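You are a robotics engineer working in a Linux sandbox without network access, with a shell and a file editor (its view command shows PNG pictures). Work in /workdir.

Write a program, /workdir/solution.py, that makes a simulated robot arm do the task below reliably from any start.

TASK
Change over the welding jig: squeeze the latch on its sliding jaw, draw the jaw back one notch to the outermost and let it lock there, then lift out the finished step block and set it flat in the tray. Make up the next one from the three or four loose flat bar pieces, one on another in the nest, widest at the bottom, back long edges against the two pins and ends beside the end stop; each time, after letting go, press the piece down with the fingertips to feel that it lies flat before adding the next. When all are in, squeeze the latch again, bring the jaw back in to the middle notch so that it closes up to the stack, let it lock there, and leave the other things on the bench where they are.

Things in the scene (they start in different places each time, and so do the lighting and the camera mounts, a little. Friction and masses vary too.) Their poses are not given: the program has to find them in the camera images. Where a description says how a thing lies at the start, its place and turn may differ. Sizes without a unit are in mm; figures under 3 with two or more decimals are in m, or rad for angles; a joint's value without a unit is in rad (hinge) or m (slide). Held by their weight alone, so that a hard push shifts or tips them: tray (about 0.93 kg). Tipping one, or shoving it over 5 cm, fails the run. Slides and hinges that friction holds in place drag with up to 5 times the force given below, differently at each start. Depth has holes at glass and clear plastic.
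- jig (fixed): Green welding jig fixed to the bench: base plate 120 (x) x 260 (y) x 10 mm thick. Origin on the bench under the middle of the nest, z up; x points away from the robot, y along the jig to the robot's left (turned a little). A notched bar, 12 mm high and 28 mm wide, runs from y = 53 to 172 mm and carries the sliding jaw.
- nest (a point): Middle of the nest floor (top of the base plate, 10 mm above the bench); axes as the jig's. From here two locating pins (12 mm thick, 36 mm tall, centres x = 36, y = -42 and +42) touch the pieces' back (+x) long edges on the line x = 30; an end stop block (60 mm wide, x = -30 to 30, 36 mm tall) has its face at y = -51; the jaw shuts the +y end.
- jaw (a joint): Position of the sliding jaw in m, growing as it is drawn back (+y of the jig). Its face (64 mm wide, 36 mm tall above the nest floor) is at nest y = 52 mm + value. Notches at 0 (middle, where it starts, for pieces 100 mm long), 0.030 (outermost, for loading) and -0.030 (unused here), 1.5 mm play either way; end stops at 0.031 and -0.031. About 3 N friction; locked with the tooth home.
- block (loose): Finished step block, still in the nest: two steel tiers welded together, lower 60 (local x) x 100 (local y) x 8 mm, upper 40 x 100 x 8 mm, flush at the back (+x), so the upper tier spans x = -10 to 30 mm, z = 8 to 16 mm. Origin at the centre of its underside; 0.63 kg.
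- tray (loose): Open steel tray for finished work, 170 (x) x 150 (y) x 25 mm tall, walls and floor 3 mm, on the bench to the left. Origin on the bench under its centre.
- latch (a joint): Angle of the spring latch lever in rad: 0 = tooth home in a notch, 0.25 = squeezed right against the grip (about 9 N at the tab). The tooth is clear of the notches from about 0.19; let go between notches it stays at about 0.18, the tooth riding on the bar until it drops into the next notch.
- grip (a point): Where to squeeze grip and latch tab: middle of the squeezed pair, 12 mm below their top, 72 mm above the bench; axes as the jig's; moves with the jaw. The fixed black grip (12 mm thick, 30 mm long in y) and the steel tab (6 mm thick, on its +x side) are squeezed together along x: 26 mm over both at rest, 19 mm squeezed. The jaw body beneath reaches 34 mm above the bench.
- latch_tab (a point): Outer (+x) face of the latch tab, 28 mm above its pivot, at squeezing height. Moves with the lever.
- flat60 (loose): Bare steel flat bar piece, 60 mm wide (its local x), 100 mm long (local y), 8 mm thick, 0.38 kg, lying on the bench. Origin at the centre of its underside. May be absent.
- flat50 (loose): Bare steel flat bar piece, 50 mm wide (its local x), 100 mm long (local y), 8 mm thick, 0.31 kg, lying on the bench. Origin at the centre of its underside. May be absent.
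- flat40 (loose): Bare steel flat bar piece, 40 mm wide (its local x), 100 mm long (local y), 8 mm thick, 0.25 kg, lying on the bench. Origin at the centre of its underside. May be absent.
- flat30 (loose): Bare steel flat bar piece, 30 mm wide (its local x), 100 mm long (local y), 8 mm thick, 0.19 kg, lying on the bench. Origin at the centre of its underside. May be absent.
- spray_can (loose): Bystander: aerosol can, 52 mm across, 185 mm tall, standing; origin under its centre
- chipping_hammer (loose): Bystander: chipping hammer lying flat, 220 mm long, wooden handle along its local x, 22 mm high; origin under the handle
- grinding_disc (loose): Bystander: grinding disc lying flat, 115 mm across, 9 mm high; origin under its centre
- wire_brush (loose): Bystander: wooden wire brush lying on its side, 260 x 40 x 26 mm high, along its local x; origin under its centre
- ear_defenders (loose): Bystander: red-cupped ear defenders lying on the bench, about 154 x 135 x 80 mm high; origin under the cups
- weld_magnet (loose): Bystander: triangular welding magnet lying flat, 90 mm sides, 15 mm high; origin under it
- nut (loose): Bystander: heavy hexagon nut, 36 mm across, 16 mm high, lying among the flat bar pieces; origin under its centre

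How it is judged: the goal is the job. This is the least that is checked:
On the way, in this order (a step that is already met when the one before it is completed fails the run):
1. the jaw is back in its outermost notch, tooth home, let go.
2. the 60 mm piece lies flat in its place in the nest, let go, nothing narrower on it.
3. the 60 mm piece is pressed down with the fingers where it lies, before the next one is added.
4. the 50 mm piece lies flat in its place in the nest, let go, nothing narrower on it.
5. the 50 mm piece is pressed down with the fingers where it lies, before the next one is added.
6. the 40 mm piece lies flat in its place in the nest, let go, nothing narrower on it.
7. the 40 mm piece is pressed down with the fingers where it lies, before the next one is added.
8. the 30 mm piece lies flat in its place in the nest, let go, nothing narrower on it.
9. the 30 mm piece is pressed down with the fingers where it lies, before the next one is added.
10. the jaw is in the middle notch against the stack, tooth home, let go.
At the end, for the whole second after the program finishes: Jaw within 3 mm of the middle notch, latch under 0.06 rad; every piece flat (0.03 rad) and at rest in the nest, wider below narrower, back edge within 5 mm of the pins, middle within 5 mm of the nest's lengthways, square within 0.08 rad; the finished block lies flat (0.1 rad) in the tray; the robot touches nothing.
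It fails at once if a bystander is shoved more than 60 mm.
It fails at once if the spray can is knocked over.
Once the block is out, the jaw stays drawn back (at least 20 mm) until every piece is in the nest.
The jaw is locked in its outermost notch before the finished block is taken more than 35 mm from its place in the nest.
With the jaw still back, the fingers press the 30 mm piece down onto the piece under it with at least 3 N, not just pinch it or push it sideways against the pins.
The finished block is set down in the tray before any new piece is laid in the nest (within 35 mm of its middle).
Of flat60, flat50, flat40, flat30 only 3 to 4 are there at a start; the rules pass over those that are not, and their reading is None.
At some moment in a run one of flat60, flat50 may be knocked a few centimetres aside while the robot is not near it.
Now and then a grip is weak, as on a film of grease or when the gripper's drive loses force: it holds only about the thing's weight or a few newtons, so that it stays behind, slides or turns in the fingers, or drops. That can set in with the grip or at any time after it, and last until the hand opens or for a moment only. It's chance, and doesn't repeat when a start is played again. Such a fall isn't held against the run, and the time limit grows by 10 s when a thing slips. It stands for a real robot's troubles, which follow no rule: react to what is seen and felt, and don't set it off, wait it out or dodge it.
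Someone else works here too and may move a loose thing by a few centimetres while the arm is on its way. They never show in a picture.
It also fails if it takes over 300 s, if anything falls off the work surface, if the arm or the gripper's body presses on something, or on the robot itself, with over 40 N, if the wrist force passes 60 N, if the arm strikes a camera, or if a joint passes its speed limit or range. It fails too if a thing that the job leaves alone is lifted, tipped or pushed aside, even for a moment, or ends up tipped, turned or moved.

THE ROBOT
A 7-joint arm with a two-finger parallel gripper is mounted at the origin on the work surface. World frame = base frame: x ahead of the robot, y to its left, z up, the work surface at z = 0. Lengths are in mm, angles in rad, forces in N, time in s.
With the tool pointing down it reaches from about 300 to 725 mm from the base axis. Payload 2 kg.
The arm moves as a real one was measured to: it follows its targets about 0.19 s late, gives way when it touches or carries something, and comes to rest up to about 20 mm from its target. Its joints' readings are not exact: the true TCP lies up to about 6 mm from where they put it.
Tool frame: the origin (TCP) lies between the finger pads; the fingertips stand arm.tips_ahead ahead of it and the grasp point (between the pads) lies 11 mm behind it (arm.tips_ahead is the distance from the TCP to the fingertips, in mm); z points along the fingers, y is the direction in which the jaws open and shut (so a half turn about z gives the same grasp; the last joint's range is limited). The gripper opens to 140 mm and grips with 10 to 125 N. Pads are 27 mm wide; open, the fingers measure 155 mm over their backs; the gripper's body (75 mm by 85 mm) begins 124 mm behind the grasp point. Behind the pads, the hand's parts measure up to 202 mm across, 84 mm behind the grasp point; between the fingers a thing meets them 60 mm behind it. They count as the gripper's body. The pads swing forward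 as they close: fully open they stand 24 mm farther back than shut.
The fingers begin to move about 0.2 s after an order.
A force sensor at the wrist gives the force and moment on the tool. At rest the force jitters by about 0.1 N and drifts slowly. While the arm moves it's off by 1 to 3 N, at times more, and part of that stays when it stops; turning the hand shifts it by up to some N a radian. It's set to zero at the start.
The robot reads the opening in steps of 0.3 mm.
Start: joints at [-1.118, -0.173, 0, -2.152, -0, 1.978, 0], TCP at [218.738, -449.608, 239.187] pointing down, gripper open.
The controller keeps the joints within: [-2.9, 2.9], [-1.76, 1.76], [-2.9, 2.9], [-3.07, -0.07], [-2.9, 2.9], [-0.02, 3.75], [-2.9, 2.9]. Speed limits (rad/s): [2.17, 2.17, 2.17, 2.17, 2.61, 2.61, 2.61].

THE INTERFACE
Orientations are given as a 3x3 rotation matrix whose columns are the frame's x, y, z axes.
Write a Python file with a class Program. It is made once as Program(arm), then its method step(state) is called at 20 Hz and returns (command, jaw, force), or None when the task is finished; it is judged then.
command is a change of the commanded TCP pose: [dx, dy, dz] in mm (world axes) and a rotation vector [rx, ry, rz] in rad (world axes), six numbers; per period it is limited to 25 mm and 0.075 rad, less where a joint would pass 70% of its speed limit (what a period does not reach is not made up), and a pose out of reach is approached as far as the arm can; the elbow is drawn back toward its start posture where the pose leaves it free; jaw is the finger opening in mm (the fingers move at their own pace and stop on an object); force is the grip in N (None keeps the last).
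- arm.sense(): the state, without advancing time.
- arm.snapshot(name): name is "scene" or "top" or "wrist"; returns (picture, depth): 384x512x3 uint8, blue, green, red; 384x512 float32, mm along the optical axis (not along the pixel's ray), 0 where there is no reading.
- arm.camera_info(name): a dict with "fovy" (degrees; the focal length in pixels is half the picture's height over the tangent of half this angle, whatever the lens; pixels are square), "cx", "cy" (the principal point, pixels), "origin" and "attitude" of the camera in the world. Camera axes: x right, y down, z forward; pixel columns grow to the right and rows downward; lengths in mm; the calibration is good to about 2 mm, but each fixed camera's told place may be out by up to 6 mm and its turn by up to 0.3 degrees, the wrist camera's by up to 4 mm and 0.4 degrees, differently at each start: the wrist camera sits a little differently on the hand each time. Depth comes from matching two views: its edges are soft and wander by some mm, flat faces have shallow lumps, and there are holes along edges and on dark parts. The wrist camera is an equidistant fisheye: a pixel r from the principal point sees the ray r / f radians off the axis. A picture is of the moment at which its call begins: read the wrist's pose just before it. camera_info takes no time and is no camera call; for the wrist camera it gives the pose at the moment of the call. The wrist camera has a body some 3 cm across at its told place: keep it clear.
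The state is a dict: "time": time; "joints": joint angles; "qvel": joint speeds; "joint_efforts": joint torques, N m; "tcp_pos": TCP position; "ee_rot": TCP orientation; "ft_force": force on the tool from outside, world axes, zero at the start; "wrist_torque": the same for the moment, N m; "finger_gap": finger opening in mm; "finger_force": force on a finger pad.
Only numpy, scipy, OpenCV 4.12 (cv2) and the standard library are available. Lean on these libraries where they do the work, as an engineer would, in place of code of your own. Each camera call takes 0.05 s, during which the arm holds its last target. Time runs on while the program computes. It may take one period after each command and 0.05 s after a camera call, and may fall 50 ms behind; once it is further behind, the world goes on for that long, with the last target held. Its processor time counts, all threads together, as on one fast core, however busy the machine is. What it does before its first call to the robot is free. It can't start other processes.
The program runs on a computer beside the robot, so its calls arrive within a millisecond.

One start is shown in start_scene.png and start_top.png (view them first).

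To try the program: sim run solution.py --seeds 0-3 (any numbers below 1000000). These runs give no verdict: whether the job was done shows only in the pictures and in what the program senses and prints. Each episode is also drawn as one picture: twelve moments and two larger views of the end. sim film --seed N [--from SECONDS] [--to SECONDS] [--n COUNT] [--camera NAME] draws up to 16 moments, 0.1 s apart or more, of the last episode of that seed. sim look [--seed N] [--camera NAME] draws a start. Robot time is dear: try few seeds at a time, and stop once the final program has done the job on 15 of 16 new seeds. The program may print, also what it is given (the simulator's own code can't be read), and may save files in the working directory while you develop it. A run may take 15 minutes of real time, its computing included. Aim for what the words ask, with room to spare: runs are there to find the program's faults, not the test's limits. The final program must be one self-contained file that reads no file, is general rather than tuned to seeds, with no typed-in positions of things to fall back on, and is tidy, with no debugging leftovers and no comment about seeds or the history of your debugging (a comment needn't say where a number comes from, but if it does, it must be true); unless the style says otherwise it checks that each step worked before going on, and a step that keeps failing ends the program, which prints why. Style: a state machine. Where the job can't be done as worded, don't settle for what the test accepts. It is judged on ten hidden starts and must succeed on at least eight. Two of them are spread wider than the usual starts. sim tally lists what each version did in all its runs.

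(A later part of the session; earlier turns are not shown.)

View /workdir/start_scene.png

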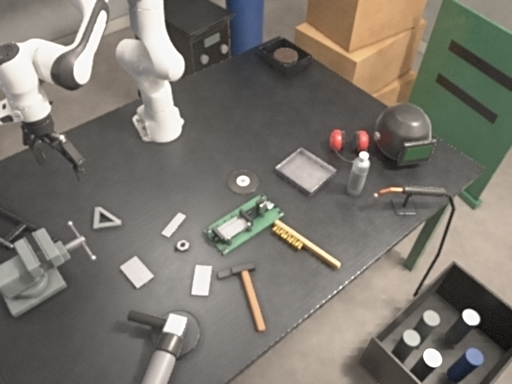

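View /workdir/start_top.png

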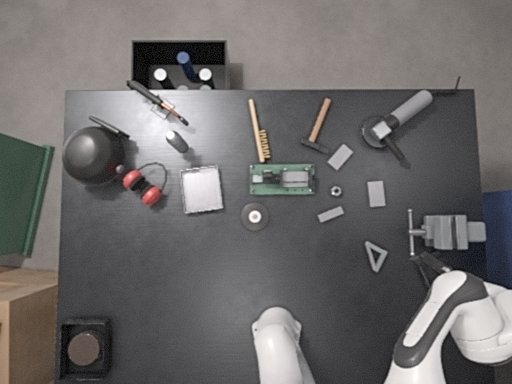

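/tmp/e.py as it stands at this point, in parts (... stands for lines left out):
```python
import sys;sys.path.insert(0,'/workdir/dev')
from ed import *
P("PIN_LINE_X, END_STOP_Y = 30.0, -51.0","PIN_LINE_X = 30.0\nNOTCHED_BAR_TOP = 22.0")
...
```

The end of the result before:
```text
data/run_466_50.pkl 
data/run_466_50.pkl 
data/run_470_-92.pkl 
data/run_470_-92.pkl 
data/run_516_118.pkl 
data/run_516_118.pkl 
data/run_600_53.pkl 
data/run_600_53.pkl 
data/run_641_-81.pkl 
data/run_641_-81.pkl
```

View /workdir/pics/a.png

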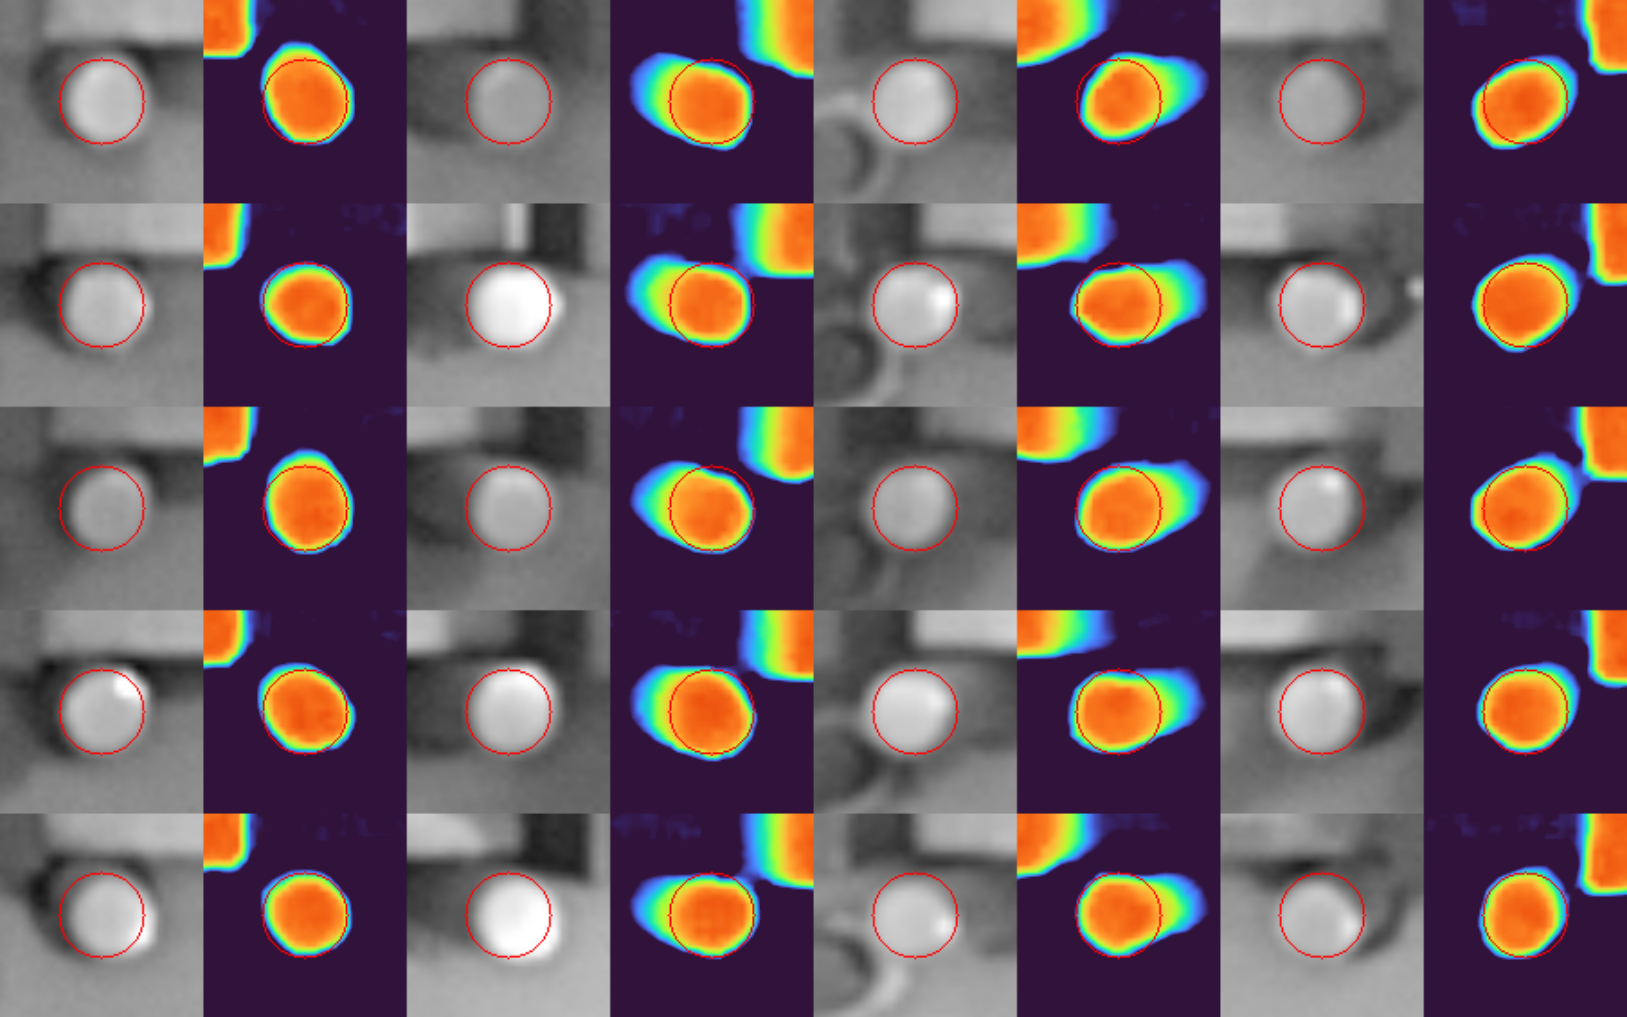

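```bash
cd /workdir; cat > /tmp/e.py <<'E'
import sys;sys.path.insert(0,'/workdir/dev')
from ed import *
# ---------- perception
P('''def tool_down(yaw):
    """Tool orientation pointing straight down with its x axis at `yaw`."""
    c, s = np.cos(yaw), np.sin(yaw)
    return np.array([[c, s, 0.0], [s, -c, 0.0], [0.0, 0.0, -1.0]])
''','''def rotation(vector):
    return Rotation.from_rotvec(vector).as_matrix()


def tool_attitude(yaw, lean):
    """The tool pointing down with its x axis at `yaw`, then tipped by the level rotation vector `lean`."""
    c, s = np.cos(yaw), np.sin(yaw)
    return rotation([*lean, 0.0]) @ [[c, s, 0.0], [s, -c, 0.0], [0.0, 0.0, -1.0]]
''')
P("Rotation.from_rotvec(self.tool @ camera.mount_turn).as_matrix()","rotation(self.tool @ camera.mount_turn)")
P('''        self.in_tool = None
''','''        self.in_tool = self.measured = None
''')
P('''            hand = self.valid & (self.in_tool[..., 2] < 16)
''','''            x, y, z = np.abs(self.in_tool[..., 0]), np.abs(self.in_tool[..., 1]), self.in_tool[..., 2]
            holding = state["finger_force"] > 3
            pads = (x < (95 if holding else 25)) & (y < state["finger_gap"] / 2 + 20) & (z < 18)
            hand = self.valid & (pads | ((x < 60) & (y < 120) & (z < -22)))
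''')
P("np.abs(view.height - PIN_TOP) < 3.5","np.abs(view.height - PIN_TOP) < 3.0")
P.between("def still_there(","def spot_bars",'''def still_there(view, face, stepped):
    """False if what can be seen of a face is no longer at its height (or a step below, if stepped)."""
    along, across = np.meshgrid(np.linspace(-43, 43, 12), np.linspace(-1, 1, 5) * (face.width / 2 - 6))
    xy = face.centre[:2] + np.c_[along.ravel(), across.ravel()] @ turn(face.yaw).T
    miss = view.height_seen_toward(xy, face.height_at(xy)) - face.height_at(xy)
    if stepped:
        miss = np.minimum(np.abs(miss), np.abs(miss + BAR_THICKNESS))
    return np.sum(np.abs(miss) > 5) <= 3 and np.sum(np.abs(miss) <= 5) >= 10


def stack_misfit(view, jig, widths):
    """Share of the nest that does not have the stepped profile of these bars lying in place."""
    points = view.cloud(1)
    x, y = jig.to_local(points).T
    inside = (x > -54) & (x < PIN_LINE_X - 4) & (np.abs(y) < 42)
    if inside.sum() < 1500:
        return 1.0
    x, height = x[inside], points[inside, 2]

    def profile(x):
        return PLATE_TOP + BAR_THICKNESS * sum(x > PIN_LINE_X - width for width in widths)

    return np.mean((height < profile(x - 3.5) - 4) | (height > profile(x + 3.5) + 4))


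''')
P('''        self.heights = np.where(np.isfinite(fresh), fresh, self.heights)
''','''        cut_off = (self.heights > 60) & (fresh > 15) & (fresh < self.heights)   # a tall thing seen only in part
        self.heights = np.where(np.isfinite(fresh) & ~cut_off, fresh, self.heights)
''')
P('''    def free_place(self, near):
        """The reachable place nearest to `near` with empty bench all around it."""
        empty = np.abs(cv2.medianBlur(self.heights, 5)) < 5.5
''','''    def free_place(self, near, taken):
        """The reachable place nearest to `near` with empty bench all around it."""
        empty = np.abs(cv2.medianBlur(self.heights, 5)) < 5.5
        for place in taken:
            empty &= np.linalg.norm(self.places - place, axis=2) > 50
''')
P.s=P.s[:P.s.index("@dataclass\nclass Grasp")]+'''@dataclass
class Grasp:
    """A grasp, given as if the scene were tipped back about `pivot` until the hand stands upright."""
    place: np.ndarray
    yaw: float
    level: float            # height that the fingertips go down to
    span: float             # size of the part between the pads
    opening: float
    underside: float = 0.0  # height of the part's underside at `place`
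    offset: float = 0.0     # of `place` from the middle of the part
    lean: np.ndarray = field(default_factory=lambda: np.zeros(2))
    pivot: np.ndarray = field(default_factory=lambda: np.zeros(3))

    def tipped_back(self, points):
        return (points - self.pivot) @ rotation([*self.lean, 0.0]) + self.pivot

    def point_at(self, height):
        """The true place of the point at this height on the hand's line of approach."""
        return rotation([*self.lean, 0.0]) @ (np.r_[self.place, height] - self.pivot) + self.pivot

    def local(self, points):
        """Points along the pads, across them and above the fingertips."""
        points = self.tipped_back(points)
        return (*Frame(self.place, self.yaw).to_local(points).T, points[:, 2] - self.level)

    def finger_clearance(self, points):
        """Room around the strip that the fingers sweep as they come down and close."""
        x, y, above = self.local(points)
        room = np.maximum(np.abs(x) - PAD_HALF_WIDTH, np.abs(y) - self.opening / 2 - FINGER_THICKNESS)
        return np.sort(np.r_[room[above > 3.5], [99] * 4])[3]

    def body_clearance(self, points):
        """Room around the finger links and the gripper's body."""
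        x, y, above = self.local(points)
        links = np.maximum(np.abs(x) - 22, np.abs(y) - self.opening / 2 - 42)[above > 52]
        body = np.maximum(np.abs(x) - 45, np.abs(y) - 70)[above > 130]
        return min(links.min(initial=99), body.min(initial=99))


def surroundings(view, face):
    """The points near a part that are not the part itself."""
    points = view.cloud()
    local = np.abs(Frame(face.centre[:2], face.yaw).to_local(points))
    own = ((local < (BAR_LENGTH / 2 + 3.5, face.width / 2 + 3.5)).all(axis=1)
           & (points[:, 2] < face.height_at(points[:, :2]) + 5))
    return points[~own & (local.max(axis=1) < 110)]


def plan_grasp(points, tall_points, face, width, thickness):
    """The grasp with room for the fingers that is closest to straight across the middle, or None.

    The hand leans with a leaning part, and takes it by the ends if its sides cannot be reached.
    """
    leans = [np.zeros(2)]
    if face.tilt > 0.07:
        leans.append(np.array([face.slope[1], -face.slope[0]]) * min(face.tilt, MAX_LEAN) / np.tan(face.tilt))
    options = [(0.0, width, offset, 0.0) for offset in (0, 7, -7, 14, -14, 28, -28, 38, -38)]
    options += [(np.pi / 2, BAR_LENGTH, offset, 4.0) for offset in (0, width / 4, -width / 4)]
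    best, chosen = -np.inf, None
    for lean, (extra_turn, span, offset, penalty) in product(leans, options):
        back = rotation([*lean, 0.0]).T
        along, normal = back @ np.r_[heading(face.yaw), face.slope @ heading(face.yaw)], back @ np.r_[-face.slope, 1]
        level_face = Face(face.centre, np.arctan2(along[1], along[0]), width, -normal[:2] / normal[2])
        yaw = level_face.yaw + extra_turn
        place = face.centre[:2] + offset * heading(yaw)
        edges = place + np.outer((1, -1), heading(yaw + np.pi / 2)) * span / 2
        bottom, underside = level_face.height_at(edges).min() - thickness, level_face.height_at(place) - thickness
        penalty += 0.1 * abs(offset) + (4.0 if level_face.tilt > 0.07 else 0.0)
        for margin, raised in ((9, 0), (6.5, 0), (4.5, 0), (6.5, 2), (4.5, 2)):
            if min(margin, 7) + 0.1 * margin - raised - penalty <= best:
                continue
            grasp = Grasp(place, yaw, bottom + raised, span, span + 2 * margin, underside, offset, lean, face.centre)
            room = min(grasp.finger_clearance(points), grasp.body_clearance(tall_points))
            score = min(room, margin, 7) + 0.1 * margin - raised - penalty
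            if room > 1.5 and score > best:
                best, chosen = score, grasp
    return chosen
'''
P("from dataclasses import dataclass\n","from dataclasses import dataclass, field\nfrom itertools import product\n")
P("REACH = (310.0, 720.0)\n","REACH = (310.0, 720.0)\nMAX_LEAN = 0.5\n")
P("PIN_LINE_X = 30.0\n","PIN_LINE_X = 30.0\n")
P("TRAY_SIZE,","STEEL_WEIGHT = 7.7e-5       # N per cubic mm\nTRAY_SIZE,") if False else None
P("BLOCK_WIDTH, BLOCK_TOP_WIDTH, BLOCK_THICKNESS = 60, 40, 16.0\n","BLOCK_WIDTH, BLOCK_TOP_WIDTH, BLOCK_THICKNESS = 60, 40, 16.0\nBLOCK_WEIGHT, BAR_WEIGHT_PER_WIDTH = 6.2, 0.062\n")
E
python3 /tmp/e.py
cat > dev/part2.py <<'E'


# ----------------------------------------------------------------- arm servo

class Servo:
    """Turns a reference pose into commands that make up for the arm's joint friction and give.

    The arm is modelled as joint springs plus a Cartesian spring at the wrist, with dry friction
    in every joint.  The command is the reference, plus the deflection needed to overcome most of
    that friction, carry `payload` and exert `load` at the TCP, plus a PI term on what is left.
    """
    # Modified Denavit-Hartenberg rows: a and d in m, twist in quarter turns.
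    LINKS = ((0, 0.333, 0), (0, 0, -1), (0, 0.316, 1), (0.0825, 0, 1),
             (-0.0825, 0.384, -1), (0, 0, 1), (0.088, 0, 1))
    JOINT_STIFFNESS = np.diag([40.0, 30.0, 50.0, 25.0, 35.0, 25.0, 10.0])
    WRIST_STIFFNESS = np.diag([480.0] * 3 + [15.5] * 3)
    FRICTION = 0.72 * np.array([0.75, 1.05, 0.65, 0.8, 0.77, 0.85, 0.32])
    TO_SI = np.array([1e-3] * 3 + [1.0] * 3)
    MAX_INTEGRAL = np.array([20.0] * 3 + [0.08] * 3)
    LAG_PERIODS = 4

    def __init__(self, state):
        self.sent = state["tcp_pos"].copy(), state["ee_rot"].copy()
        self.position = state["tcp_pos"].copy()
        self.yaw, self.lean = np.arctan2(state["ee_rot"][1, 0], state["ee_rot"][0, 0]), np.zeros(2)
        self.friction_share, self.integral, self.trim = np.zeros(7), np.zeros(6), np.zeros(6)
        self.payload, self.load, self.error = 0.0, np.zeros(3), np.zeros(6)
        self.trail = deque(maxlen=self.LAG_PERIODS + 1)
        self.tracking = True
        self.anchor(self.position)

    @property
    def pose(self):
        return np.r_[self.position, self.lean, self.yaw]

    def anchor(self, position):
        """Put the reference here at once."""
        self.position = np.array(position, float)
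        self.trail.extend([self.pose] * self.trail.maxlen)

    def jacobians(self, state):
        """Jacobians (SI units) of the TCP and of the wrist."""
        frame, axes, origins = np.eye(4), [], []
        for (a, d, twist), angle in zip(self.LINKS, state["joints"]):
            ca, sa, c, s = 1 - abs(twist), twist, np.cos(angle), np.sin(angle)
            frame = frame @ [[c, -s, 0, a], [s * ca, c * ca, -sa, -d * sa], [s * sa, c * sa, ca, d * ca], [0, 0, 0, 1]]
            axes.append(frame[:3, 2])
            origins.append(frame[:3, 3])
        axes, origins = np.array(axes), np.array(origins)
        return [np.vstack([np.cross(axes, point - origins).T, axes.T])
                for point in (state["tcp_pos"] / 1000, origins[-1] + 0.04 * axes[-1])]

    def track(self, jacobian):
        """Update the friction estimate and the PI term."""
        wanted = 800 * (self.trail[-1] - self.trail[-2]) + 45 * self.error
        self.friction_share = np.clip(self.friction_share + np.linalg.pinv(jacobian) @ (wanted * self.TO_SI), -1, 1)
        # Errors along a fast move are mostly lag, so the integral fades out sooner along it than across it.
        velocity = (self.trail[-1] - self.trail[0])[:3] / (self.LAG_PERIODS * PERIOD)
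        speed = np.linalg.norm(velocity)
        along, across = 1 / (1 + (speed / 12) ** 2), 1 / (1 + (speed / 150) ** 2)
        weight = across * np.eye(6)
        weight[:3, :3] += (along - across) * np.outer(velocity, velocity) / (speed ** 2 + 1e-9)
        error = self.error * min(1.0, 7 / (np.linalg.norm(self.error[:3]) + 1e-9))
        self.integral = 0.8 * self.integral + weight @ (0.2 * self.integral + 2.3 * PERIOD * error)
        self.integral = np.clip(self.integral, -self.MAX_INTEGRAL, self.MAX_INTEGRAL)
        self.trim = self.integral + 0.6 * error

    def command(self, state):
        self.trail.append(self.pose)
        due = self.trail[0]
        self.error = np.r_[due[:3] - state["tcp_pos"],
                           Rotation.from_matrix(tool_attitude(due[5], due[3:5]) @ state["ee_rot"].T).as_rotvec()]
        tcp, wrist = self.jacobians(state)
        if self.tracking:
            self.track(tcp)
        stiffness = self.JOINT_STIFFNESS + wrist.T @ self.WRIST_STIFFNESS @ wrist
        torque = self.FRICTION * self.friction_share + tcp[:3].T @ (self.load + self.payload * UP)
        offset = tcp @ np.linalg.solve(stiffness, torque) / self.TO_SI + self.trim

        position, attitude = self.sent
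        target = rotation(offset[3:]) @ tool_attitude(self.yaw, self.lean)
        move, spin = self.position + offset[:3] - position, Rotation.from_matrix(target @ attitude.T).as_rotvec()
        move *= min(1.0, 24.0 / (np.linalg.norm(move) + 1e-9))
        spin *= min(1.0, 0.072 / (np.linalg.norm(spin) + 1e-9))
        self.sent = position + move, rotation(spin) @ attitude
        return np.r_[move, spin]


# ------------------------------------------------------------- state machine

class Fault(Exception):
    """A step did not work; the state machine recovers and tries again."""


@dataclass
class Part:
    """A loose part that has to be moved, and what is known about it."""
    name: str
    width: float
    thickness: float
    weight: float
    place: np.ndarray
    yaw: float
    face: Face = None
    surroundings: np.ndarray = None
    pressed: bool = False


class Program:
    """The state machine.  Each state is a generator method that yields once per period and
    returns the next state:

        survey -> calibrate -> move_jaw -> check_jaw -> next_part -> inspect
        inspect -> pick -> to_tray -> inspect                  (the block)
        inspect -> pick -> to_nest -> press -> inspect         (each bar)
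        inspect -> next_part -> ... -> move_jaw -> check_jaw -> finished

    A Fault leads to `recover` and from there to the state in `self.resume`, which looks afresh.
    """
    MAX_TRIES = 8               # of one state for one part
    LOOK_HEIGHT = 125.0         # of the TCP above the bench
    GATE_X = -115.0             # parts go in and out through the open front of the nest
    MAX_HOLD_OFFSET = 18.0      # a bar held further off its middle would bring a finger onto a pin
    MAX_MISFIT = 0.03
    PART_GRIP, LATCH_GRIP = 60.0, 40.0
    PRESS_FORCE = 9.0
    BUMP_FORCE = 22.0
    FINGER_GIVE = 0.07          # mm per N

    def __init__(self, arm):
        self.arm = arm
        self.top, self.wrist = Camera(arm, "top"), Camera(arm, "wrist")
        self.state = arm.sense()
        self.servo = Servo(self.state)
        self.opening, self.grip = 140.0, self.PART_GRIP
        self.calm = np.zeros(3)     # the force reading before the last touch
        self.map = HeightMap()
        self.bench_z = 0.0          # the bench at the place of work, in the arm's coordinates
        self.touch_offset = None    # where the fingertips feel the bench, less where it is seen
        self.jig = self.tray = self.jig_bench_z = None
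        self.latch_start = self.latch_rest_width = None
        self.jaw_value, self.jaw_goal = MIDDLE_NOTCH, OUTER_NOTCH
        self.block, self.block_done = None, False
        self.loose, self.stack = {}, []
        self.part = None            # the part being worked on
        self.held_span = None       # its size between the pads, while it is held
        self.held_depth = 0.0       # its underside below the TCP
        self.resume = None
        self.tries = Counter()
        self.machine = self.run()

    def step(self, state):
        self.state = state
        if next(self.machine, "finished") == "finished":
            return None
        return self.servo.command(self.state), self.opening, self.grip

    def run(self):
        state, trouble = self.survey, None
        while state is not None:
            job = self.part.name if self.part else "jig"
            self.tries[state, job, self.jaw_goal] += 1
            if state != self.inspect and self.tries[state, job, self.jaw_goal] > self.MAX_TRIES:
                self.report(f"giving up on {job}: {state.__name__} has been tried {self.MAX_TRIES} times"
                            f" (last fault: {trouble})")
                return
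            try:
                state = yield from state()
            except Fault as fault:
                trouble = fault
                self.report(f"{job}, {state.__name__}: {fault}")
                state = self.recover
        self.report("done")

    def report(self, text):
        print(f"[{self.state['time']:5.1f} s] {text}")

    # ---- states

    def survey(self):
        """Find the jig, the tray and the bars, and map what stands on the bench."""
        self.resume = self.survey
        view = self.top.look()
        self.map.update(view.cloud(1))
        self.jig = spot_jig(view)
        if self.jig is None:
            raise Fault("the jig is not in the top picture")
        self.tray = find_tray(view.cloud(1), self.jig.to_world(0, 300), 330, 5.0)
        if self.tray is None:
            raise Fault("the tray is not in the top picture")
        spots = [spot for spot in spot_bars(view) if self.jig.to_local(spot)[1] < PLATE_MIDDLE_Y
                 and np.linalg.norm(spot) > REACH[0] - 40 and spot[0] > HeightMap.CORNER[0]]
        middle = np.mean(spots, axis=0) if spots else self.jig.to_world(0, -PLATE_LENGTH)
        spots += yield from self.list_bars(middle, 250.0)
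        for spot in spots:
            if len(self.loose) < 4 and all(np.linalg.norm(spot - bar.place) > 40 for bar in self.loose.values()):
                yield from self.list_bars(spot, self.LOOK_HEIGHT + 25)
        for shift, enough in (((-110, 0), 4), ((110, 0), 4), ((0, -150), 3), ((0, 150), 3)):
            if len(self.loose) < enough:
                yield from self.list_bars(middle + shift, 220.0)
        if len(self.loose) < 3:
            raise Fault(f"only {len(self.loose)} bars found")
        self.report(f"bars found: {sorted(self.loose, reverse=True)}")
        return self.calibrate

    def calibrate(self):
        """Look at the jig twice, half a turn apart: the difference is the camera's mounting error."""
        self.resume = self.calibrate
        self.wrist.mount_shift, self.wrist.mount_turn = np.zeros(3), np.zeros(3)
        lengthways = 15 + 8 * wrap(self.tries[self.calibrate, "jig", self.jaw_goal] - 1, 5)
        shots = []
        for yaw in (self.jig_yaw + np.pi, self.jig_yaw):
            yield from self.travel(self.jig.to_world(0, lengthways), yaw, self.LOOK_HEIGHT + 10, 140.0)
            shots.append(self.wrist.shoot())
        first, second = (View(self.wrist, shot) for shot in shots)
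        slope = (second.bench - first.bench) / 2
        self.wrist.mount_turn = second.tool.T @ (-slope[1], slope[0], 0.0)
        frames = [measure_jig(View(self.wrist, shot), self.jig) for shot in shots]
        if any(frame is None for frame in frames):
            raise Fault("the jig's plate and pins cannot be made out")
        shift = (frames[0].origin - frames[1].origin) / 2
        self.wrist.mount_shift = second.tool.T @ np.r_[shift, 0.0]
        self.jig = Frame(frames[1].origin + shift, frames[1].yaw)

        view = View(self.wrist, shots[1])
        self.map.update(view.cloud())
        self.bench_z = self.jig_bench_z = view.bench_at(self.jig.origin)
        latch = find_latch(view, self.jig)
        if latch is None:
            raise Fault("the latch cannot be made out")
        self.latch_start, self.latch_rest_width = latch
        self.block = Part("block", BLOCK_WIDTH, BLOCK_THICKNESS, BLOCK_WEIGHT, self.jig.origin, self.jig_yaw)
        return self.move_jaw

    def move_jaw(self):
        """Squeeze the latch, slide the jaw to its goal notch and let go."""
        self.resume = self.check_jaw
        self.bench_z = self.jig_bench_z
        place = self.jig.to_world(*self.latch_start + ((LATCH_SQUEEZED - LATCH_AT_REST) / 2, self.jaw_value))
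        yield from self.travel(place, self.jig_yaw, LATCH_TOP + 30, 54.0)
        tips = SQUEEZE_HEIGHT - 8 + self.arm.tips_ahead
        yield from self.glide([self.told(np.r_[place, tips])], speed=60, limit=10)
        yield from self.settle(1.5)
        yield from self.squeeze(LATCH_SQUEEZED, self.LATCH_GRIP, 54.0)
        yield from self.drag(self.jig_axis(1), self.jaw_goal - self.jaw_value)
        yield from self.release(48.0)
        return self.check_jaw

    def check_jaw(self):
        """See from above that the jaw is at its goal notch and the latch has sprung back."""
        self.resume = self.check_jaw
        yield from self.travel(self.jig.to_world(0, 15 + self.jaw_goal), self.jig_yaw, self.LOOK_HEIGHT + 10, 120.0)
        view = self.look()
        latch = find_latch(view, self.jig)
        if latch is None:
            raise Fault("the latch cannot be made out")
        self.jaw_value = latch[0][1] - self.latch_start[1]
        home = latch[1] > self.latch_rest_width - 2.5
        self.report(f"jaw at {self.jaw_value:.1f} mm, latch {'home' if home else 'not home'}")
        if not home or abs(self.jaw_value - self.jaw_goal) > 5:
            return self.move_jaw
        self.jaw_value = self.jaw_goal
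        if self.jaw_goal == OUTER_NOTCH:
            return self.next_part
        if self.stack_intact(view):
            return None
        self.unstack()
        self.jaw_goal = OUTER_NOTCH
        return self.move_jaw

    def next_part(self):
        """The block first, then the widest loose bar, then the jaw."""
        yield
        if self.block_done and not self.loose:
            self.part, self.jaw_goal = None, MIDDLE_NOTCH
            return self.move_jaw
        self.part = self.loose[max(self.loose)] if self.block_done else self.block
        return self.inspect

    def inspect(self):
        """Look at the current part and decide what it still needs."""
        self.resume = self.inspect
        part = self.part
        view = yield from self.locate(part)
        if part is self.block:
            if not self.in_tray(view, part.face):
                return self.pick
            self.report("the block lies flat in the tray")
            self.block_done = True
            return self.next_part
        if not (self.seated(part) and self.stack_intact(view, part)):
            part.pressed = False
            return self.pick
        if not part.pressed:
            return self.press
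        gap, lengthways, skew = self.seat_errors(part)
        self.report(f"{part.name} is in: {gap:.1f} mm from the pins, {lengthways:.1f} mm along, {skew:.3f} rad askew")
        self.stack.append(self.loose.pop(part.width))
        return self.next_part

    def pick(self):
        """Take the current part, across its width if there is room, and lift it."""
        part, face = self.part, self.part.face
        grasp = plan_grasp(part.surroundings, self.map.tall_points(), face, part.width, part.thickness)
        if grasp is None:
            raise Fault("no room for the fingers")
        yaw = self.hand_yaw(grasp.yaw, grasp.place)
        self.opening = grasp.opening
        tips = max(face.centre[2] + 30, self.map.highest([grasp.place], 70) - 15, grasp.level + 42)
        above = self.tcp_for(grasp, tips, grasp.opening)
        over = np.r_[above[:2], max(above[2], self.servo.position[2] - 15)]
        yield from self.glide([over], yaw, 130)
        yield from self.glide([above], speed=130, lean=grasp.lean)
        yield from self.settle(2.0)
        view = self.wrist.look()
        if not still_there(view, face, part is self.block) or grasp.finger_clearance(surroundings(view, face)) < 0:
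            raise Fault("things have moved since the last look")
        tips = yield from self.reach_down(grasp)
        yield from self.squeeze(grasp.span, self.PART_GRIP, grasp.opening)
        self.held_span, self.servo.payload = grasp.span, part.weight
        self.held_depth = tips - grasp.underside + self.arm.tips_ahead - pad_retreat(grasp.span)
        if face.tilt > 0.07:
            yield from self.glide([self.servo.position + (12 + 40 * face.tilt) * UP], speed=50)
            yield from self.glide([self.servo.position], lean=(0.0, 0.0))
        if grasp.span != part.width or abs(grasp.offset) > self.MAX_HOLD_OFFSET:
            return self.set_aside
        yield from self.leave_nest()
        return self.to_tray if part is self.block else self.to_nest

    def to_tray(self):
        """Carry the block to the tray and set it down on the floor."""
        yield from self.carry(self.tray.origin, self.tray_yaw(), TRAY_RIM + 14)
        view = self.wrist.look()
        offset = self.check_hold(view)
        self.bench_z = view.bench_at(self.tray.origin)
        self.update_tray(view)
        yaw = self.tray_yaw()
        place = self.tray.origin - offset * heading(yaw)
        yield from self.glide([np.r_[place, self.servo.position[2]]], yaw, 100)
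        yield from self.glide([self.told(np.r_[place, TRAY_FLOOR + 8 + self.held_depth])], speed=45, limit=9)
        yield from self.wait(0.2)
        if not (yield from self.feel(-UP, 16.0, force=5.0)):
            raise Fault("the block did not come down on anything")
        yield from self.let_go()
        return self.inspect

    def to_nest(self):
        """Bring the bar in through the front of the nest, feel for the end stop and pins, let go."""
        part, floor = self.part, self.stack_top
        yield from self.carry(self.gate(15), self.jig_yaw, self.entry_height)
        self.bench_z = self.jig_bench_z
        view = self.wrist.look()
        if not self.stack_intact(view):
            self.resume = self.review_stack
            raise Fault("the nest is not as it was left")
        offset = self.check_hold(view)

        def pose(gap, lengthways, underside):
            place = self.jig.to_world(PIN_LINE_X - gap - part.width / 2, lengthways + offset)
            return self.told(np.r_[place, underside + self.held_depth])

        hover = max(floor, NOTCHED_BAR_TOP) + 4.5
        yield from self.glide([pose(100, 15, self.entry_height), pose(17, 13, self.entry_height)], speed=110, limit=12)
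        yield from self.glide([pose(13, 4, hover + 2), pose(4, 2, hover)], speed=35, limit=10)
        yield from self.settle(2.0)
        if not (yield from self.feel(-self.jig_axis(1), 11.0)):
            raise Fault("the end stop was not felt")
        yield from self.glide([self.servo.position + self.jig_axis(1)], speed=10)
        if not (yield from self.feel(self.jig_axis(0), 11.0)):
            raise Fault("the pins were not felt")
        self.servo.load = 1.5 * self.jig_axis(0)
        if not (yield from self.feel(-UP, hover - floor + 6, force=4.0)):
            raise Fault("the bar did not come down on anything")
        proud = self.state["tcp_pos"][2] - pose(0, 0, floor)[2]
        if abs(proud) > 3.5:
            raise Fault(f"the bar came to rest {proud:+.1f} mm from its seat")
        yield from self.let_go()
        return self.press

    def press(self):
        """Press the bar down with the shut fingertips and feel that it is at its flat height."""
        part = self.part
        self.bench_z = self.jig_bench_z
        middle = self.jig.to_world(PIN_LINE_X - part.width / 2, 0)
        flat = self.told(np.r_[middle, self.stack_top + BAR_THICKNESS + self.arm.tips_ahead])
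        above, here = flat + 7 * UP, self.servo.position
        yield from self.glide([np.r_[here[:2], max(above[2], here[2])], above], self.jig_yaw, 70)
        self.opening = 0.0
        yield from self.wait(0.55)
        if not (yield from self.feel(-UP, 13.0, speed=12.0)):
            raise Fault("the fingertips found no bar to press")
        force = -(yield from self.push(-self.PRESS_FORCE * UP, 1.2))[2]
        proud = self.state["tcp_pos"][2] - flat[2]
        yield from self.glide([self.servo.position + 14 * UP], speed=50)
        self.report(f"{part.name} pressed with {force:.1f} N, {proud:+.1f} mm from its flat height")
        if abs(proud) > 3.0 or force < 0.6 * self.PRESS_FORCE:
            raise Fault("the bar does not feel flat")
        part.pressed = True
        return self.inspect

    def review_stack(self):
        """Look into the nest; if the stack is disturbed, its top bar has to be laid again."""
        yield from self.travel(self.jig.origin, self.jig_yaw, self.LOOK_HEIGHT, 120.0)
        if self.stack and not self.stack_intact(self.look()):
            self.unstack()
        return self.next_part

    def set_aside(self):
        """Lay the held part on free bench, to be taken again from there."""
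        others = [bar.place for bar in self.loose.values() if bar is not self.part]
        place = self.map.free_place(self.servo.position[:2], others)
        yield from self.leave_nest()
        yield from self.carry(place, self.hand_yaw(self.servo.yaw, place), 40.0)
        height = self.servo.position[2] - self.told(np.zeros(3))[2]
        yield from self.feel(-UP, height, force=3.0, speed=22.0)
        yield from self.feel(-UP, 25.0, force=4.0, speed=15.0)
        yield from self.let_go()
        return self.resume

    def recover(self):
        """Stop, put down anything still held, and come up clear."""
        self.stop()
        was_held, self.held_span = self.held_span is not None, None
        yield from self.wait(0.4)
        gap, gripping = self.state["finger_gap"], self.state["finger_force"] > 3
        if was_held and gripping and gap > 3:
            self.held_span = gap + self.FINGER_GIVE * self.state["finger_force"]
            yield from self.glide([self.servo.position + 4 * UP], lean=(0.0, 0.0), speed=30)
            return self.set_aside
        self.servo.payload = 0.0
        if gripping and gap > 3:
            yield from self.release(gap + (16 if self.part else 32))
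        upward = rotation([*self.servo.lean, 0.0]) @ UP
        yield from self.glide([self.servo.position + 30 * upward], speed=100, limit=35)
        yield from self.glide([self.servo.position + 10 * UP], speed=100, lean=(0.0, 0.0), limit=35)
        return self.resume

    # ---- places and heights

    @property
    def jig_yaw(self):
        """Hand yaw for work on the jig: fingers across it, camera on the jaw's side."""
        return self.jig.yaw - np.pi / 2

    @property
    def stack_top(self):
        return PLATE_TOP + BAR_THICKNESS * len(self.stack)

    @property
    def entry_height(self):
        """Underside of a part on its way into or out of the nest."""
        return max(self.stack_top + 11, NOTCHED_BAR_TOP + 10)

    def jig_axis(self, index):
        return np.r_[turn(self.jig.yaw)[:, index], 0.0]

    def gate(self, lengthways):
        """A place on the lane in front of the jig."""
        return within_reach(self.jig.to_world(self.GATE_X, lengthways))

    def told(self, point):
        """The arm's own coordinates of a point whose z is counted from the bench."""
        return point + (self.bench_z + (self.touch_offset or 0.0)) * UP

    def tcp_for(self, grasp, tip_height, gap):
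        return self.told(grasp.point_at(tip_height + self.arm.tips_ahead - pad_retreat(gap)))

    def hand_yaw(self, yaw, place):
        """Of the two hand yaws for a grasp, the one nearer the jig's that the last joint allows."""
        yaw = self.jig_yaw + wrap(yaw - self.jig_yaw)
        return yaw + np.pi if azimuth(place) - yaw > 2.6 else yaw

    def tray_yaw(self):
        """Hand yaw square to the tray: the nearer one, unless tall things are close to the hand."""
        def merit(yaw):
            pose = Grasp(self.tray.origin, yaw, TRAY_FLOOR, BLOCK_WIDTH, BLOCK_WIDTH + 14)
            return min(pose.body_clearance(self.map.tall_points()), 25) - 5 * abs(yaw - self.jig_yaw)

        return max((self.hand_yaw(self.tray.yaw + extra, self.tray.origin) for extra in (0, np.pi / 2)), key=merit)

    # ---- looking and judging

    def look(self):
        view = self.wrist.look()
        self.map.update(view.cloud())
        return view

    def list_bars(self, place, height):
        """Note the bars lying on the bench around a place; return where some need a closer look."""
        yaw = azimuth(place)
        yield from self.travel(place + 0.24 * height * heading(yaw), yaw, height, 140.0)
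        doubtful = []
        for face in find_faces(self.look(), place, 450):
            centre, width = face.centre[:2], bar_size(face)
            on_jig = (np.abs(self.jig.to_local(centre) - (0, PLATE_MIDDLE_Y)) < (PLATE_WIDTH / 2, PLATE_LENGTH / 2)).all()
            if (on_jig or abs(face.centre[2] - BAR_THICKNESS) > 3 or face.tilt > 0.15
                    or any(np.linalg.norm(bar.place - centre) < 25 for bar in self.loose.values())):
                continue
            if abs(face.width - width) > 3:
                doubtful.append(centre)
            else:
                self.loose[width] = Part(f"flat{width}", width, BAR_THICKNESS, BAR_WEIGHT_PER_WIDTH * width,
                                         centre, face.yaw)
        return doubtful

    def find_part(self, view, part):
        faces = find_faces(view, part.place, 400)
        if part is self.block:
            faces = [block_from_face(view, face) for face in faces if face.centre[2] > 12]
        else:
            faces = [face for face in faces if bar_size(face) == part.width
                     and np.abs(self.tray.to_local(face.centre)).max() > min(TRAY_SIZE) / 2]
        return min(filter(None, faces), key=lambda face: np.linalg.norm(face.centre[:2] - part.place), default=None)

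    def locate(self, part):
        """Get a close look at a part from straight above, searching around its last place if need be."""
        search = [((0, 0), 0, 90), ((0, 0), np.pi / 2, 20), ((-90, 0), 0, 90), ((90, 0), 0, 90)]
        shift, extra_turn, extra_height = (0, 0), 0, 0
        for _ in range(len(search) + 4):
            yaw = self.hand_yaw(part.yaw + extra_turn, part.place + shift)
            yield from self.travel(part.place + shift, yaw, self.LOOK_HEIGHT + extra_height, 130.0)
            view = self.look()
            face = self.find_part(view, part)
            if face is None:
                if not search:
                    break
                shift, extra_turn, extra_height = search.pop(0)
                continue
            part.place, part.yaw, part.face = face.centre[:2], face.yaw, face
            if extra_height < 50 and np.linalg.norm(view.tcp[:2] - within_reach(part.place)) < 40:
                part.surroundings = surroundings(view, face)
                self.bench_z = view.bench_at(part.place)
                return view
            shift, extra_turn, extra_height = (0, 0), 0, 0
        raise Fault("the part cannot be found")

    def seat_errors(self, part):
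        """Gap to the pins, place along the nest and skew of a bar."""
        x, y = self.jig.to_local(part.face.centre)
        return PIN_LINE_X - x - part.width / 2, y, wrap(part.face.yaw - self.jig_yaw)

    def seated(self, part):
        gap, lengthways, skew = self.seat_errors(part)
        return (abs(gap) < 3.0 and -6.0 < lengthways < 2.0 and abs(skew) < 0.05 and part.face.tilt < 0.06
                and abs(part.face.centre[2] - self.stack_top - BAR_THICKNESS) < 2.5)

    def stack_intact(self, view, *on_top):
        return stack_misfit(view, self.jig, [bar.width for bar in (*self.stack, *on_top)]) < self.MAX_MISFIT

    def unstack(self):
        bar = self.stack.pop()
        bar.pressed = False
        self.loose[bar.width] = bar
        self.report(f"the stack has been disturbed: going back to {bar.name}")

    def update_tray(self, view):
        tray = find_tray(view.cloud(), self.tray.origin, 80, 3.0)
        if tray is None:
            raise Fault("the tray cannot be made out")
        self.tray = tray

    def in_tray(self, view, face):
        if (face.tilt > 0.06 or abs(face.centre[2] - TRAY_FLOOR - BLOCK_THICKNESS) > 3
                or np.linalg.norm(face.centre[:2] - self.tray.origin) > 130):
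            return False
        self.update_tray(view)
        return (np.abs(self.tray.to_local(face.centre)) < np.divide(TRAY_SIZE, 2) - 25).all()

    def check_hold(self, view):
        """Make sure that the part sits level in the fingers; return its offset along the tool's x."""
        pose = held_pose(view, self.part.width)
        if pose is None:
            raise Fault("the part cannot be seen in the fingers")
        offset, tilt = pose
        if tilt > 0.07 or abs(offset) > self.MAX_HOLD_OFFSET:
            raise Fault(f"the part sits badly in the fingers ({offset:.0f} mm off centre, {tilt:.2f} rad)")
        return offset

    # ---- moving

    def tick(self):
        """Let one period pass; notice at once if the held part is lost."""
        yield
        if self.held_span is not None:
            self.part.place, self.part.yaw = self.state["tcp_pos"][:2].copy(), self.servo.yaw
            if self.state["finger_gap"] < self.held_span - self.FINGER_GIVE * self.grip - 2.5:
                raise Fault("the part slipped in the fingers")

    def wait(self, seconds):
        for _ in range(round(seconds / PERIOD)):
            yield from self.tick()

    def stop(self):
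        """Stay where the hand is now, pushing on nothing."""
        servo = self.servo
        servo.yaw = servo.trail[0][5]
        servo.anchor(self.state["tcp_pos"])
        servo.load, servo.integral, servo.tracking = np.zeros(3), np.zeros(6), True

    def settle(self, tolerance, longest=1.5):
        """Wait until the hand is within `tolerance` of its reference, or has had time to get there."""
        yield from self.wait(0.2)
        for _ in range(round(longest / PERIOD)):
            distance, angle = np.linalg.norm(self.servo.error.reshape(2, 3), axis=1)
            if distance < tolerance and angle < 0.012 * tolerance:
                return
            yield from self.tick()

    def glide(self, waypoints, yaw=None, speed=250.0, lean=None, limit=BUMP_FORCE):
        """Follow a polyline with rounded corners; a force above `limit` is a fault."""
        servo = self.servo
        corners = np.vstack([servo.position, waypoints])
        reached = np.r_[0, np.cumsum(np.linalg.norm(np.diff(corners, axis=0), axis=1) + 1e-6)]
        turning = np.r_[servo.lean if lean is None else lean, servo.yaw if yaw is None else yaw] - servo.pose[3:]
        swing = azimuth(corners[-1]) - azimuth(corners[0])
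        duration = max(reached[-1] / speed, abs(turning[2]) / 1.15, abs(turning[2] - swing) / 1.3,
                       np.linalg.norm(turning[:2]) / 0.4)
        count = int(duration / PERIOD) + 1
        shares = np.linspace(0, 1, count + 1)
        poses = np.c_[np.array([np.interp(shares * reached[-1], reached, axis) for axis in corners.T]).T,
                      servo.pose[3:] + np.outer(shares, turning)]
        ramp = int(np.clip(max(reached[-1] / 2.2, 75 * np.linalg.norm(turning)) / count, 1, 5))
        poses = ndimage.uniform_filter1d(np.pad(poses, ((ramp, ramp), (0, 0)), "edge"), 2 * ramp + 1, 0, mode="nearest")
        calm = self.state["ft_force"].copy()
        for pose in poses[1:]:
            servo.position, servo.lean, servo.yaw = pose[:3], pose[3:5], pose[5]
            yield from self.tick()
            force = np.linalg.norm(self.state["ft_force"] - calm)
            if force > limit:
                raise Fault(f"bumped into something ({force:.0f} N)")

    def rise_to(self, height, speed):
        z = self.told(height * UP)[2]
        if z > self.servo.position[2] + 2:
            yield from self.glide([np.r_[self.servo.position[:2], z]], speed=speed)

    def travel(self, place, yaw, height, opening):
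        """Take the empty hand to a place over whatever is on the way; open it only when it is clear."""
        place, here = within_reach(place), self.servo.position[:2]
        height = max(height, self.map.highest([place], 105) - 30)
        safe = self.map.highest([here, place], 95) + 28
        if np.linalg.norm(here - place) < 10 and abs(yaw - self.servo.yaw) < 0.1:
            safe = min(safe, height)
        yield from self.rise_to(safe, 200)
        self.opening = opening
        waypoints = [self.told(np.r_[place, z]) for z in sorted({height, max(height, safe)}, reverse=True)]
        yield from self.glide(waypoints, yaw)
        yield from self.settle(4.0)
        for _ in range(round(0.8 / PERIOD)):
            if abs(self.state["finger_gap"] - opening) > 2:
                yield from self.tick()

    def carry(self, place, yaw, underside):
        """Carry the held part low, by the way that passes over the least, round the jig if need be."""
        here = self.servo.position[:2]
        routes = [[here, place]] + [[here, self.gate(y), place] for y in (-150, 215)]

        def height(route):
            return max(self.map.highest(route, 68) + 14, underside)

        route = min(routes, key=lambda r: height(r) + 0.1 * np.linalg.norm(np.diff(r, axis=0), axis=1).sum())
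        yield from self.rise_to(height(route) + self.held_depth, 80)
        yield from self.wait(0.15)
        yield from self.glide([np.r_[corner, self.servo.position[2]] for corner in route[1:]], yaw, 200)
        yield from self.settle(4.0)

    def leave_nest(self):
        """If the held part is square in the nest, lift it off the pins and take it out through the front."""
        x, y = self.jig.to_local(self.servo.position)
        if abs(x) > 45 or abs(y) > 22 or abs(self.servo.yaw - self.jig_yaw) > 0.12:
            return
        start = self.servo.position
        yield from self.glide([start + 2 * UP, start + 5 * UP - 3 * self.jig_axis(0)], speed=20)
        yield from self.rise_to(self.entry_height + self.held_depth, 80)
        yield from self.wait(0.15)
        corners = self.jig.to_world(x - 10, y + 3), self.jig.to_world(x - 35, y + 12), self.gate(y + 14)
        yield from self.glide([np.r_[corner, self.servo.position[2]] for corner in corners], speed=100)

    # ---- touching

    def feel(self, direction, distance, force=2.5, speed=9.0):
        """Creep along a direction until something pushes back; False if nothing does."""
        servo = self.servo
        start, self.calm = self.state["tcp_pos"].copy(), self.state["ft_force"].copy()
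        integral, touching = servo.integral.copy(), False
        for _ in range(round((distance / speed + 1.5) / PERIOD)):
            servo.position = servo.position + speed * PERIOD * direction
            yield from self.tick()
            touching = (self.calm - self.state["ft_force"]) @ direction > force
            if touching or (self.state["tcp_pos"] - start) @ direction > distance:
                break
        servo.anchor(servo.position + ((self.state["tcp_pos"] - servo.position) @ direction) * direction)
        servo.integral = integral
        return touching

    def push(self, force, seconds):
        """Push with a steady force on what `feel` has just met; return the force reached."""
        servo = self.servo
        servo.tracking, servo.load = False, 0.7 * force
        for _ in range(round(seconds / PERIOD)):
            yield from self.tick()
            servo.load = servo.load + np.clip(0.15 * (force - self.calm + self.state["ft_force"]), -0.6, 0.6)
        servo.tracking, servo.load = True, np.zeros(3)
        return self.calm - self.state["ft_force"]

    def reach_down(self, grasp):
        """Lower the open fingers beside a part; return the height of their tips once shut.

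        On the bench or the nest floor they first touch down, which also corrects the arm's height.
        """
        tips = grasp.level + 1.5
        on_plate = (not self.stack and abs(grasp.level - PLATE_TOP) < 1.5
                    and np.abs(self.jig.to_local(grasp.place)).max() < 10)
        if not grasp.lean.any() and (abs(grasp.level) < 1.5 or on_plate):
            touch = self.tcp_for(grasp, PLATE_TOP if on_plate else 0.0, grasp.opening)
            doubt = 8.0 if self.touch_offset is None else 4.0
            yield from self.glide([touch + (doubt + 3) * UP], speed=45, limit=8)
            yield from self.wait(0.2)
            if not (yield from self.feel(-UP, 2 * doubt + 5)):
                raise Fault("the fingertips did not find the surface")
            miss = self.state["tcp_pos"][2] - touch[2]
            if abs(miss) > doubt:
                raise Fault(f"the fingertips landed {miss:.1f} mm from the surface")
            self.touch_offset = (self.touch_offset or 0.0) + miss
            yield from self.glide([self.tcp_for(grasp, tips, grasp.span)], speed=15)
        else:
            yield from self.glide([self.tcp_for(grasp, tips + 12, grasp.span)], speed=45, limit=8)
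            yield from self.settle(1.5)
            yield from self.glide([self.tcp_for(grasp, tips, grasp.span)], speed=15, limit=8)
        yield from self.settle(0.8, 0.8)
        return tips

    def squeeze(self, span, force, opening):
        """Close the fingers gently, letting the hand give way; grip again if the grip feels weak."""
        self.servo.tracking, self.grip = False, force
        for attempt in range(3):
            if attempt:
                self.report(f"weak grip ({self.state['finger_force']:.0f} N), gripping again")
                self.opening = opening
                yield from self.wait(0.6)
            while self.opening > span - 12 and self.state["finger_force"] < 15:
                self.opening -= 3.0
                yield from self.tick()
            yield from self.wait(0.15)
            self.opening = 0.0
            yield from self.wait(0.5)
            if self.state["finger_force"] > 0.6 * force or self.state["finger_gap"] < span / 2:
                break
        self.servo.anchor(self.state["tcp_pos"])
        self.servo.tracking = True
        gap, felt = self.state["finger_gap"], self.state["finger_force"]
        if felt < 0.6 * force or not -2.5 < gap + self.FINGER_GIVE * felt - span < 3.5:
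            raise Fault(f"the fingers closed to {gap:.1f} mm with {felt:.0f} N on something {span:.0f} mm wide")

    def release(self, opening):
        self.held_span, self.opening, self.servo.tracking = None, opening, False
        yield from self.wait(0.2)
        self.servo.payload = 0.0
        yield from self.wait(0.3)
        self.servo.tracking = True

    def let_go(self):
        """Take the load off, then open just enough to clear the part."""
        self.servo.load = np.zeros(3)
        yield from self.wait(0.15)
        yield from self.release(self.held_span + 14)

    def drag(self, axis, distance):
        """Slide the squeezed jaw along its axis against unknown friction, then take the load off."""
        servo = self.servo
        start, calm = self.state["tcp_pos"].copy(), self.state["ft_force"].copy()
        direction, distance = np.sign(distance) * axis, abs(distance)
        lead = load = 0.0
        for _ in range(round(10 / PERIOD)):
            done = (self.state["tcp_pos"] - start) @ direction
            pull = (calm - self.state["ft_force"]) @ direction
            goal = distance + self.FINGER_GIVE * max(pull, 0.0)
            if done > goal - 0.2 or pull > 30 or self.state["finger_gap"] < LATCH_SQUEEZED / 2:
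                break
            lead = min(lead + np.clip(2.0 * (goal - lead), 4, 18) * PERIOD, done + 6, goal + 0.8)
            servo.position = start + lead * direction
            load = max(load + 1.2 * PERIOD * (servo.error[:3] @ direction), 0.0)
            servo.load = load * direction
            yield from self.tick()
        servo.anchor(self.state["tcp_pos"])
        servo.integral = np.zeros(6)
        for share in (0.5, 0.25, 0.0):
            servo.load = share * load * direction
            yield from self.wait(0.1)
        yield from self.wait(0.2)
E
cat > /tmp/e.py <<'E'
import sys;sys.path.insert(0,'/workdir/dev')
from ed import *
P("def rotation(vector):",'''def azimuth(place):
    return np.arctan2(place[1], place[0])


def within_reach(place):
    return place * np.clip(np.linalg.norm(place), *REACH) / np.linalg.norm(place)


def rotation(vector):''')
P("return end + BAR_LENGTH / 2, plane[2], np.arctan","return end + BAR_LENGTH / 2, np.arctan")
P("Offset along the tool's x, depth of the top below the TCP and tilt of a held part, or None.","Offset along the tool's x and tilt of the part in the fingers, or None.")
E
python3 /tmp/e.py; cat dev/part1.py dev/part2.py > solution.py
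cat > dev/t6.py <<'E'
from ld import *
import glob,itertools,time
combos=[c for k in range(5) for c in itertools.combinations(BAR_WIDTHS,k)]
for f in sys.argv[1:] or [x[9:-4] for x in sorted(glob.glob('data/run_*'))]:
    d,j=load(f);print(f)
    for s in d['shots']:
        if s[0]=='top':continue
        v=view(s);t=s[4][0]['time'];l=j.to_local(v.tcp)
        if 'list_bars' in s[1]: print('  survey',[(round(x.width,1),round(x.centre[2],1)) for x in find_faces(v,j.origin,900)])
        if s[1].startswith('to_'): print('  %.1f held'%t,np.array(held_pose(v,round(s[4][0]['finger_gap']+3.8))),end='')
        if s[1].startswith('to_tray'): print()
        elif s[1].startswith('to_nest') or (np.abs(l).max()<35 and not s[1].startswith(('pick','cal'))):
            m=sorted((stack_misfit(v,j,c),c) for c in combos);print('  %.1f'%t,s[1][:9],'%.3f'%m[0][0],m[0][1],'%.3f'%m[1][0])
E
python3 dev/t6.py
```

```text
466_50
  survey [(np.float64(38.8), np.float64(7.9)), (np.float64(60.7), np.float64(8.0)), (np.float64(50.0), np.float64(8.0)), (np.float64(31.1), np.float64(8.1))]
  19.2 inspect/l 0.000 (60, 40) 0.069
  30.4 held [-0.88  0.  ]
  49.4 held [2.87 0.  ]  49.4 to_nest/l 0.000 () 0.304
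  61.9 inspect/l 0.000 (60,) 0.076
  73.9 held [1.6  0.01]  73.9 to_nest/l 0.000 (60,) 0.084
  85.5 inspect/l 0.000 (60, 50) 0.075
  96.2 held [1.26 0.01]  96.2 to_nest/l 0.000 (60, 50) 0.093
  107.2 inspect/l 0.000 (60, 50, 40) 0.081
  120.2 held [0.33 0.  ]  120.2 to_nest/l 0.000 (60, 50, 40) 0.095
  131.3 inspect/l 0.000 (60, 50, 40, 30) 0.363
  141.3 check_jaw 0.000 (60, 50, 40, 30) 0.344
470_-92
  survey [(np.float64(49.9), np.float64(8.0)), (np.float64(41.5), np.float64(7.9)), (np.float64(61.2), np.float64(8.0)), (np.float64(31.4), np.float64(7.7))]
  19.5 inspect/l 0.000 (60, 40) 0.075
  31.4 held [-1.    0.05]
  48.4 held [0.04 0.01]  48.4 to_nest/l 0.000 () 0.274
  61.0 inspect/l 0.000 (60,) 0.076
  72.1 held [-0.49  0.  ]  72.1 to_nest/l 0.000 (60,) 0.087
  83.7 inspect/l 0.000 (60, 50) 0.074
  95.7 held [8.69 0.01]  95.7 to_nest/l 0.000 (60, 50) 0.093
  107.2 inspect/l 0.000 (60, 50, 40) 0.072
  119.8 held [0.3  0.01]  119.8 to_nest/l 0.000 (60, 50, 40) 0.092
  130.9 inspect/l 0.000 (60, 50, 40, 30) 0.359
  141.7 check_jaw 0.000 (60, 50, 40, 30) 0.342
516_118
  survey [(np.float64(30.3), np.float64(7.7)), (np.float64(60.5), np.float64(8.1)), (np.float64(50.2), np.float64(7.8))]
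  20.3 inspect/l 0.000 (60, 40) 0.060
  32.4 held [-0.7   0.02]
  49.4 held [1.75 0.01]  49.4 to_nest/l 0.000 () 0.298
  62.2 inspect/l 0.000 (60,) 0.086
  76.5 held [-35.48   0.02]  76.5 to_nest/l 0.000 (60,) 0.097
  84.8 recover/r 0.000 (60,) 0.087
  95.9 held [0.45 0.  ]  95.9 to_nest/l 0.000 (60,) 0.097
  107.6 inspect/l 0.000 (60, 50) 0.082
  120.1 held [0.7 0. ]  120.1 to_nest/l 0.000 (60, 50) 0.113
  130.9 inspect/l 0.000 (60, 50, 30) 0.084
  141.8 check_jaw 0.000 (60, 50, 30) 0.079
600_53
  survey [(np.float64(30.8), np.float64(7.8)), (np.float64(60.2), np.float64(8.1)), (np.float64(50.6), np.float64(7.9))]
  20.2 inspect/l 0.000 (60, 40) 0.059
  32.0 held [-0.88  0.02]
  48.2 held [0.93 0.  ]  48.2 to_nest/l 0.000 () 0.297
  60.9 inspect/l 0.000 (60,) 0.086
  73.7 held [1.04 0.01]  73.7 to_nest/l 0.091 () 0.391
  82.0 recover/r 0.099 () 0.377
  82.5 inspect/l 0.100 () 0.378
  93.3 held [21.18  0.22]  93.3 to_nest/l 0.000 () 0.307
  111.5 held [0.93 0.  ]  111.5 to_nest/l 0.000 () 0.294
  124.0 inspect/l 0.000 (60,) 0.084
  133.7 held [-0.38  0.01]  133.7 to_nest/l 0.000 (60,) 0.092
  145.6 inspect/l 0.000 (60, 50) 0.083
  156.9 held [-0.04  0.  ]  156.9 to_nest/l 0.000 (60, 50) 0.103
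  168.2 inspect/l 0.000 (60, 50, 30) 0.079
  179.3 check_jaw 0.000 (60, 50, 30) 0.080
641_-81
  survey [(np.float64(29.1), np.float64(7.9)), (np.float64(60.2), np.float64(8.0)), (np.float64(39.8), np.float64(8.0))]
  19.7 inspect/l 0.000 (60, 40) 0.074
  32.5 held [-0.4   0.02]
  50.5 held [-0.03  0.  ]  50.5 to_nest/l 0.000 () 0.301
  63.4 inspect/l 0.000 (60,) 0.063
  74.8 recover/r 0.548 () 0.710
  75.2 inspect/l 0.549 () 0.709
  84.3 held [-0.26  0.01]  84.3 to_nest/l 0.000 () 0.297
  97.3 inspect/l 0.000 (60,) 0.068
  108.5 held [0.56 0.01]  108.5 to_nest/l 0.000 (60,) 0.080
  120.4 inspect/l 0.000 (60, 40) 0.072
  131.2 recover/r 0.000 (60, 40) 0.067
  141.3 held [0.66 0.01]  141.3 to_nest/l 0.000 (60, 40) 0.082
  149.0 recover/r 0.000 (60, 40) 0.066
  158.2 held [0.37 0.  ]  158.2 to_nest/l 0.000 (60, 40) 0.084
  166.4 recover/r 0.000 (60, 40) 0.065
  176.4 held [0.58 0.01]  176.4 to_nest/l 0.000 (60, 40) 0.084
  184.3 recover/r 0.000 (60, 40) 0.064
  193.4 held [0.41 0.01]  193.4 to_nest/l 0.000 (60, 40) 0.082
  205.0 inspect/l 0.000 (60, 40, 30) 0.071
  215.4 check_jaw 0.000 (60, 40, 30) 0.068
```

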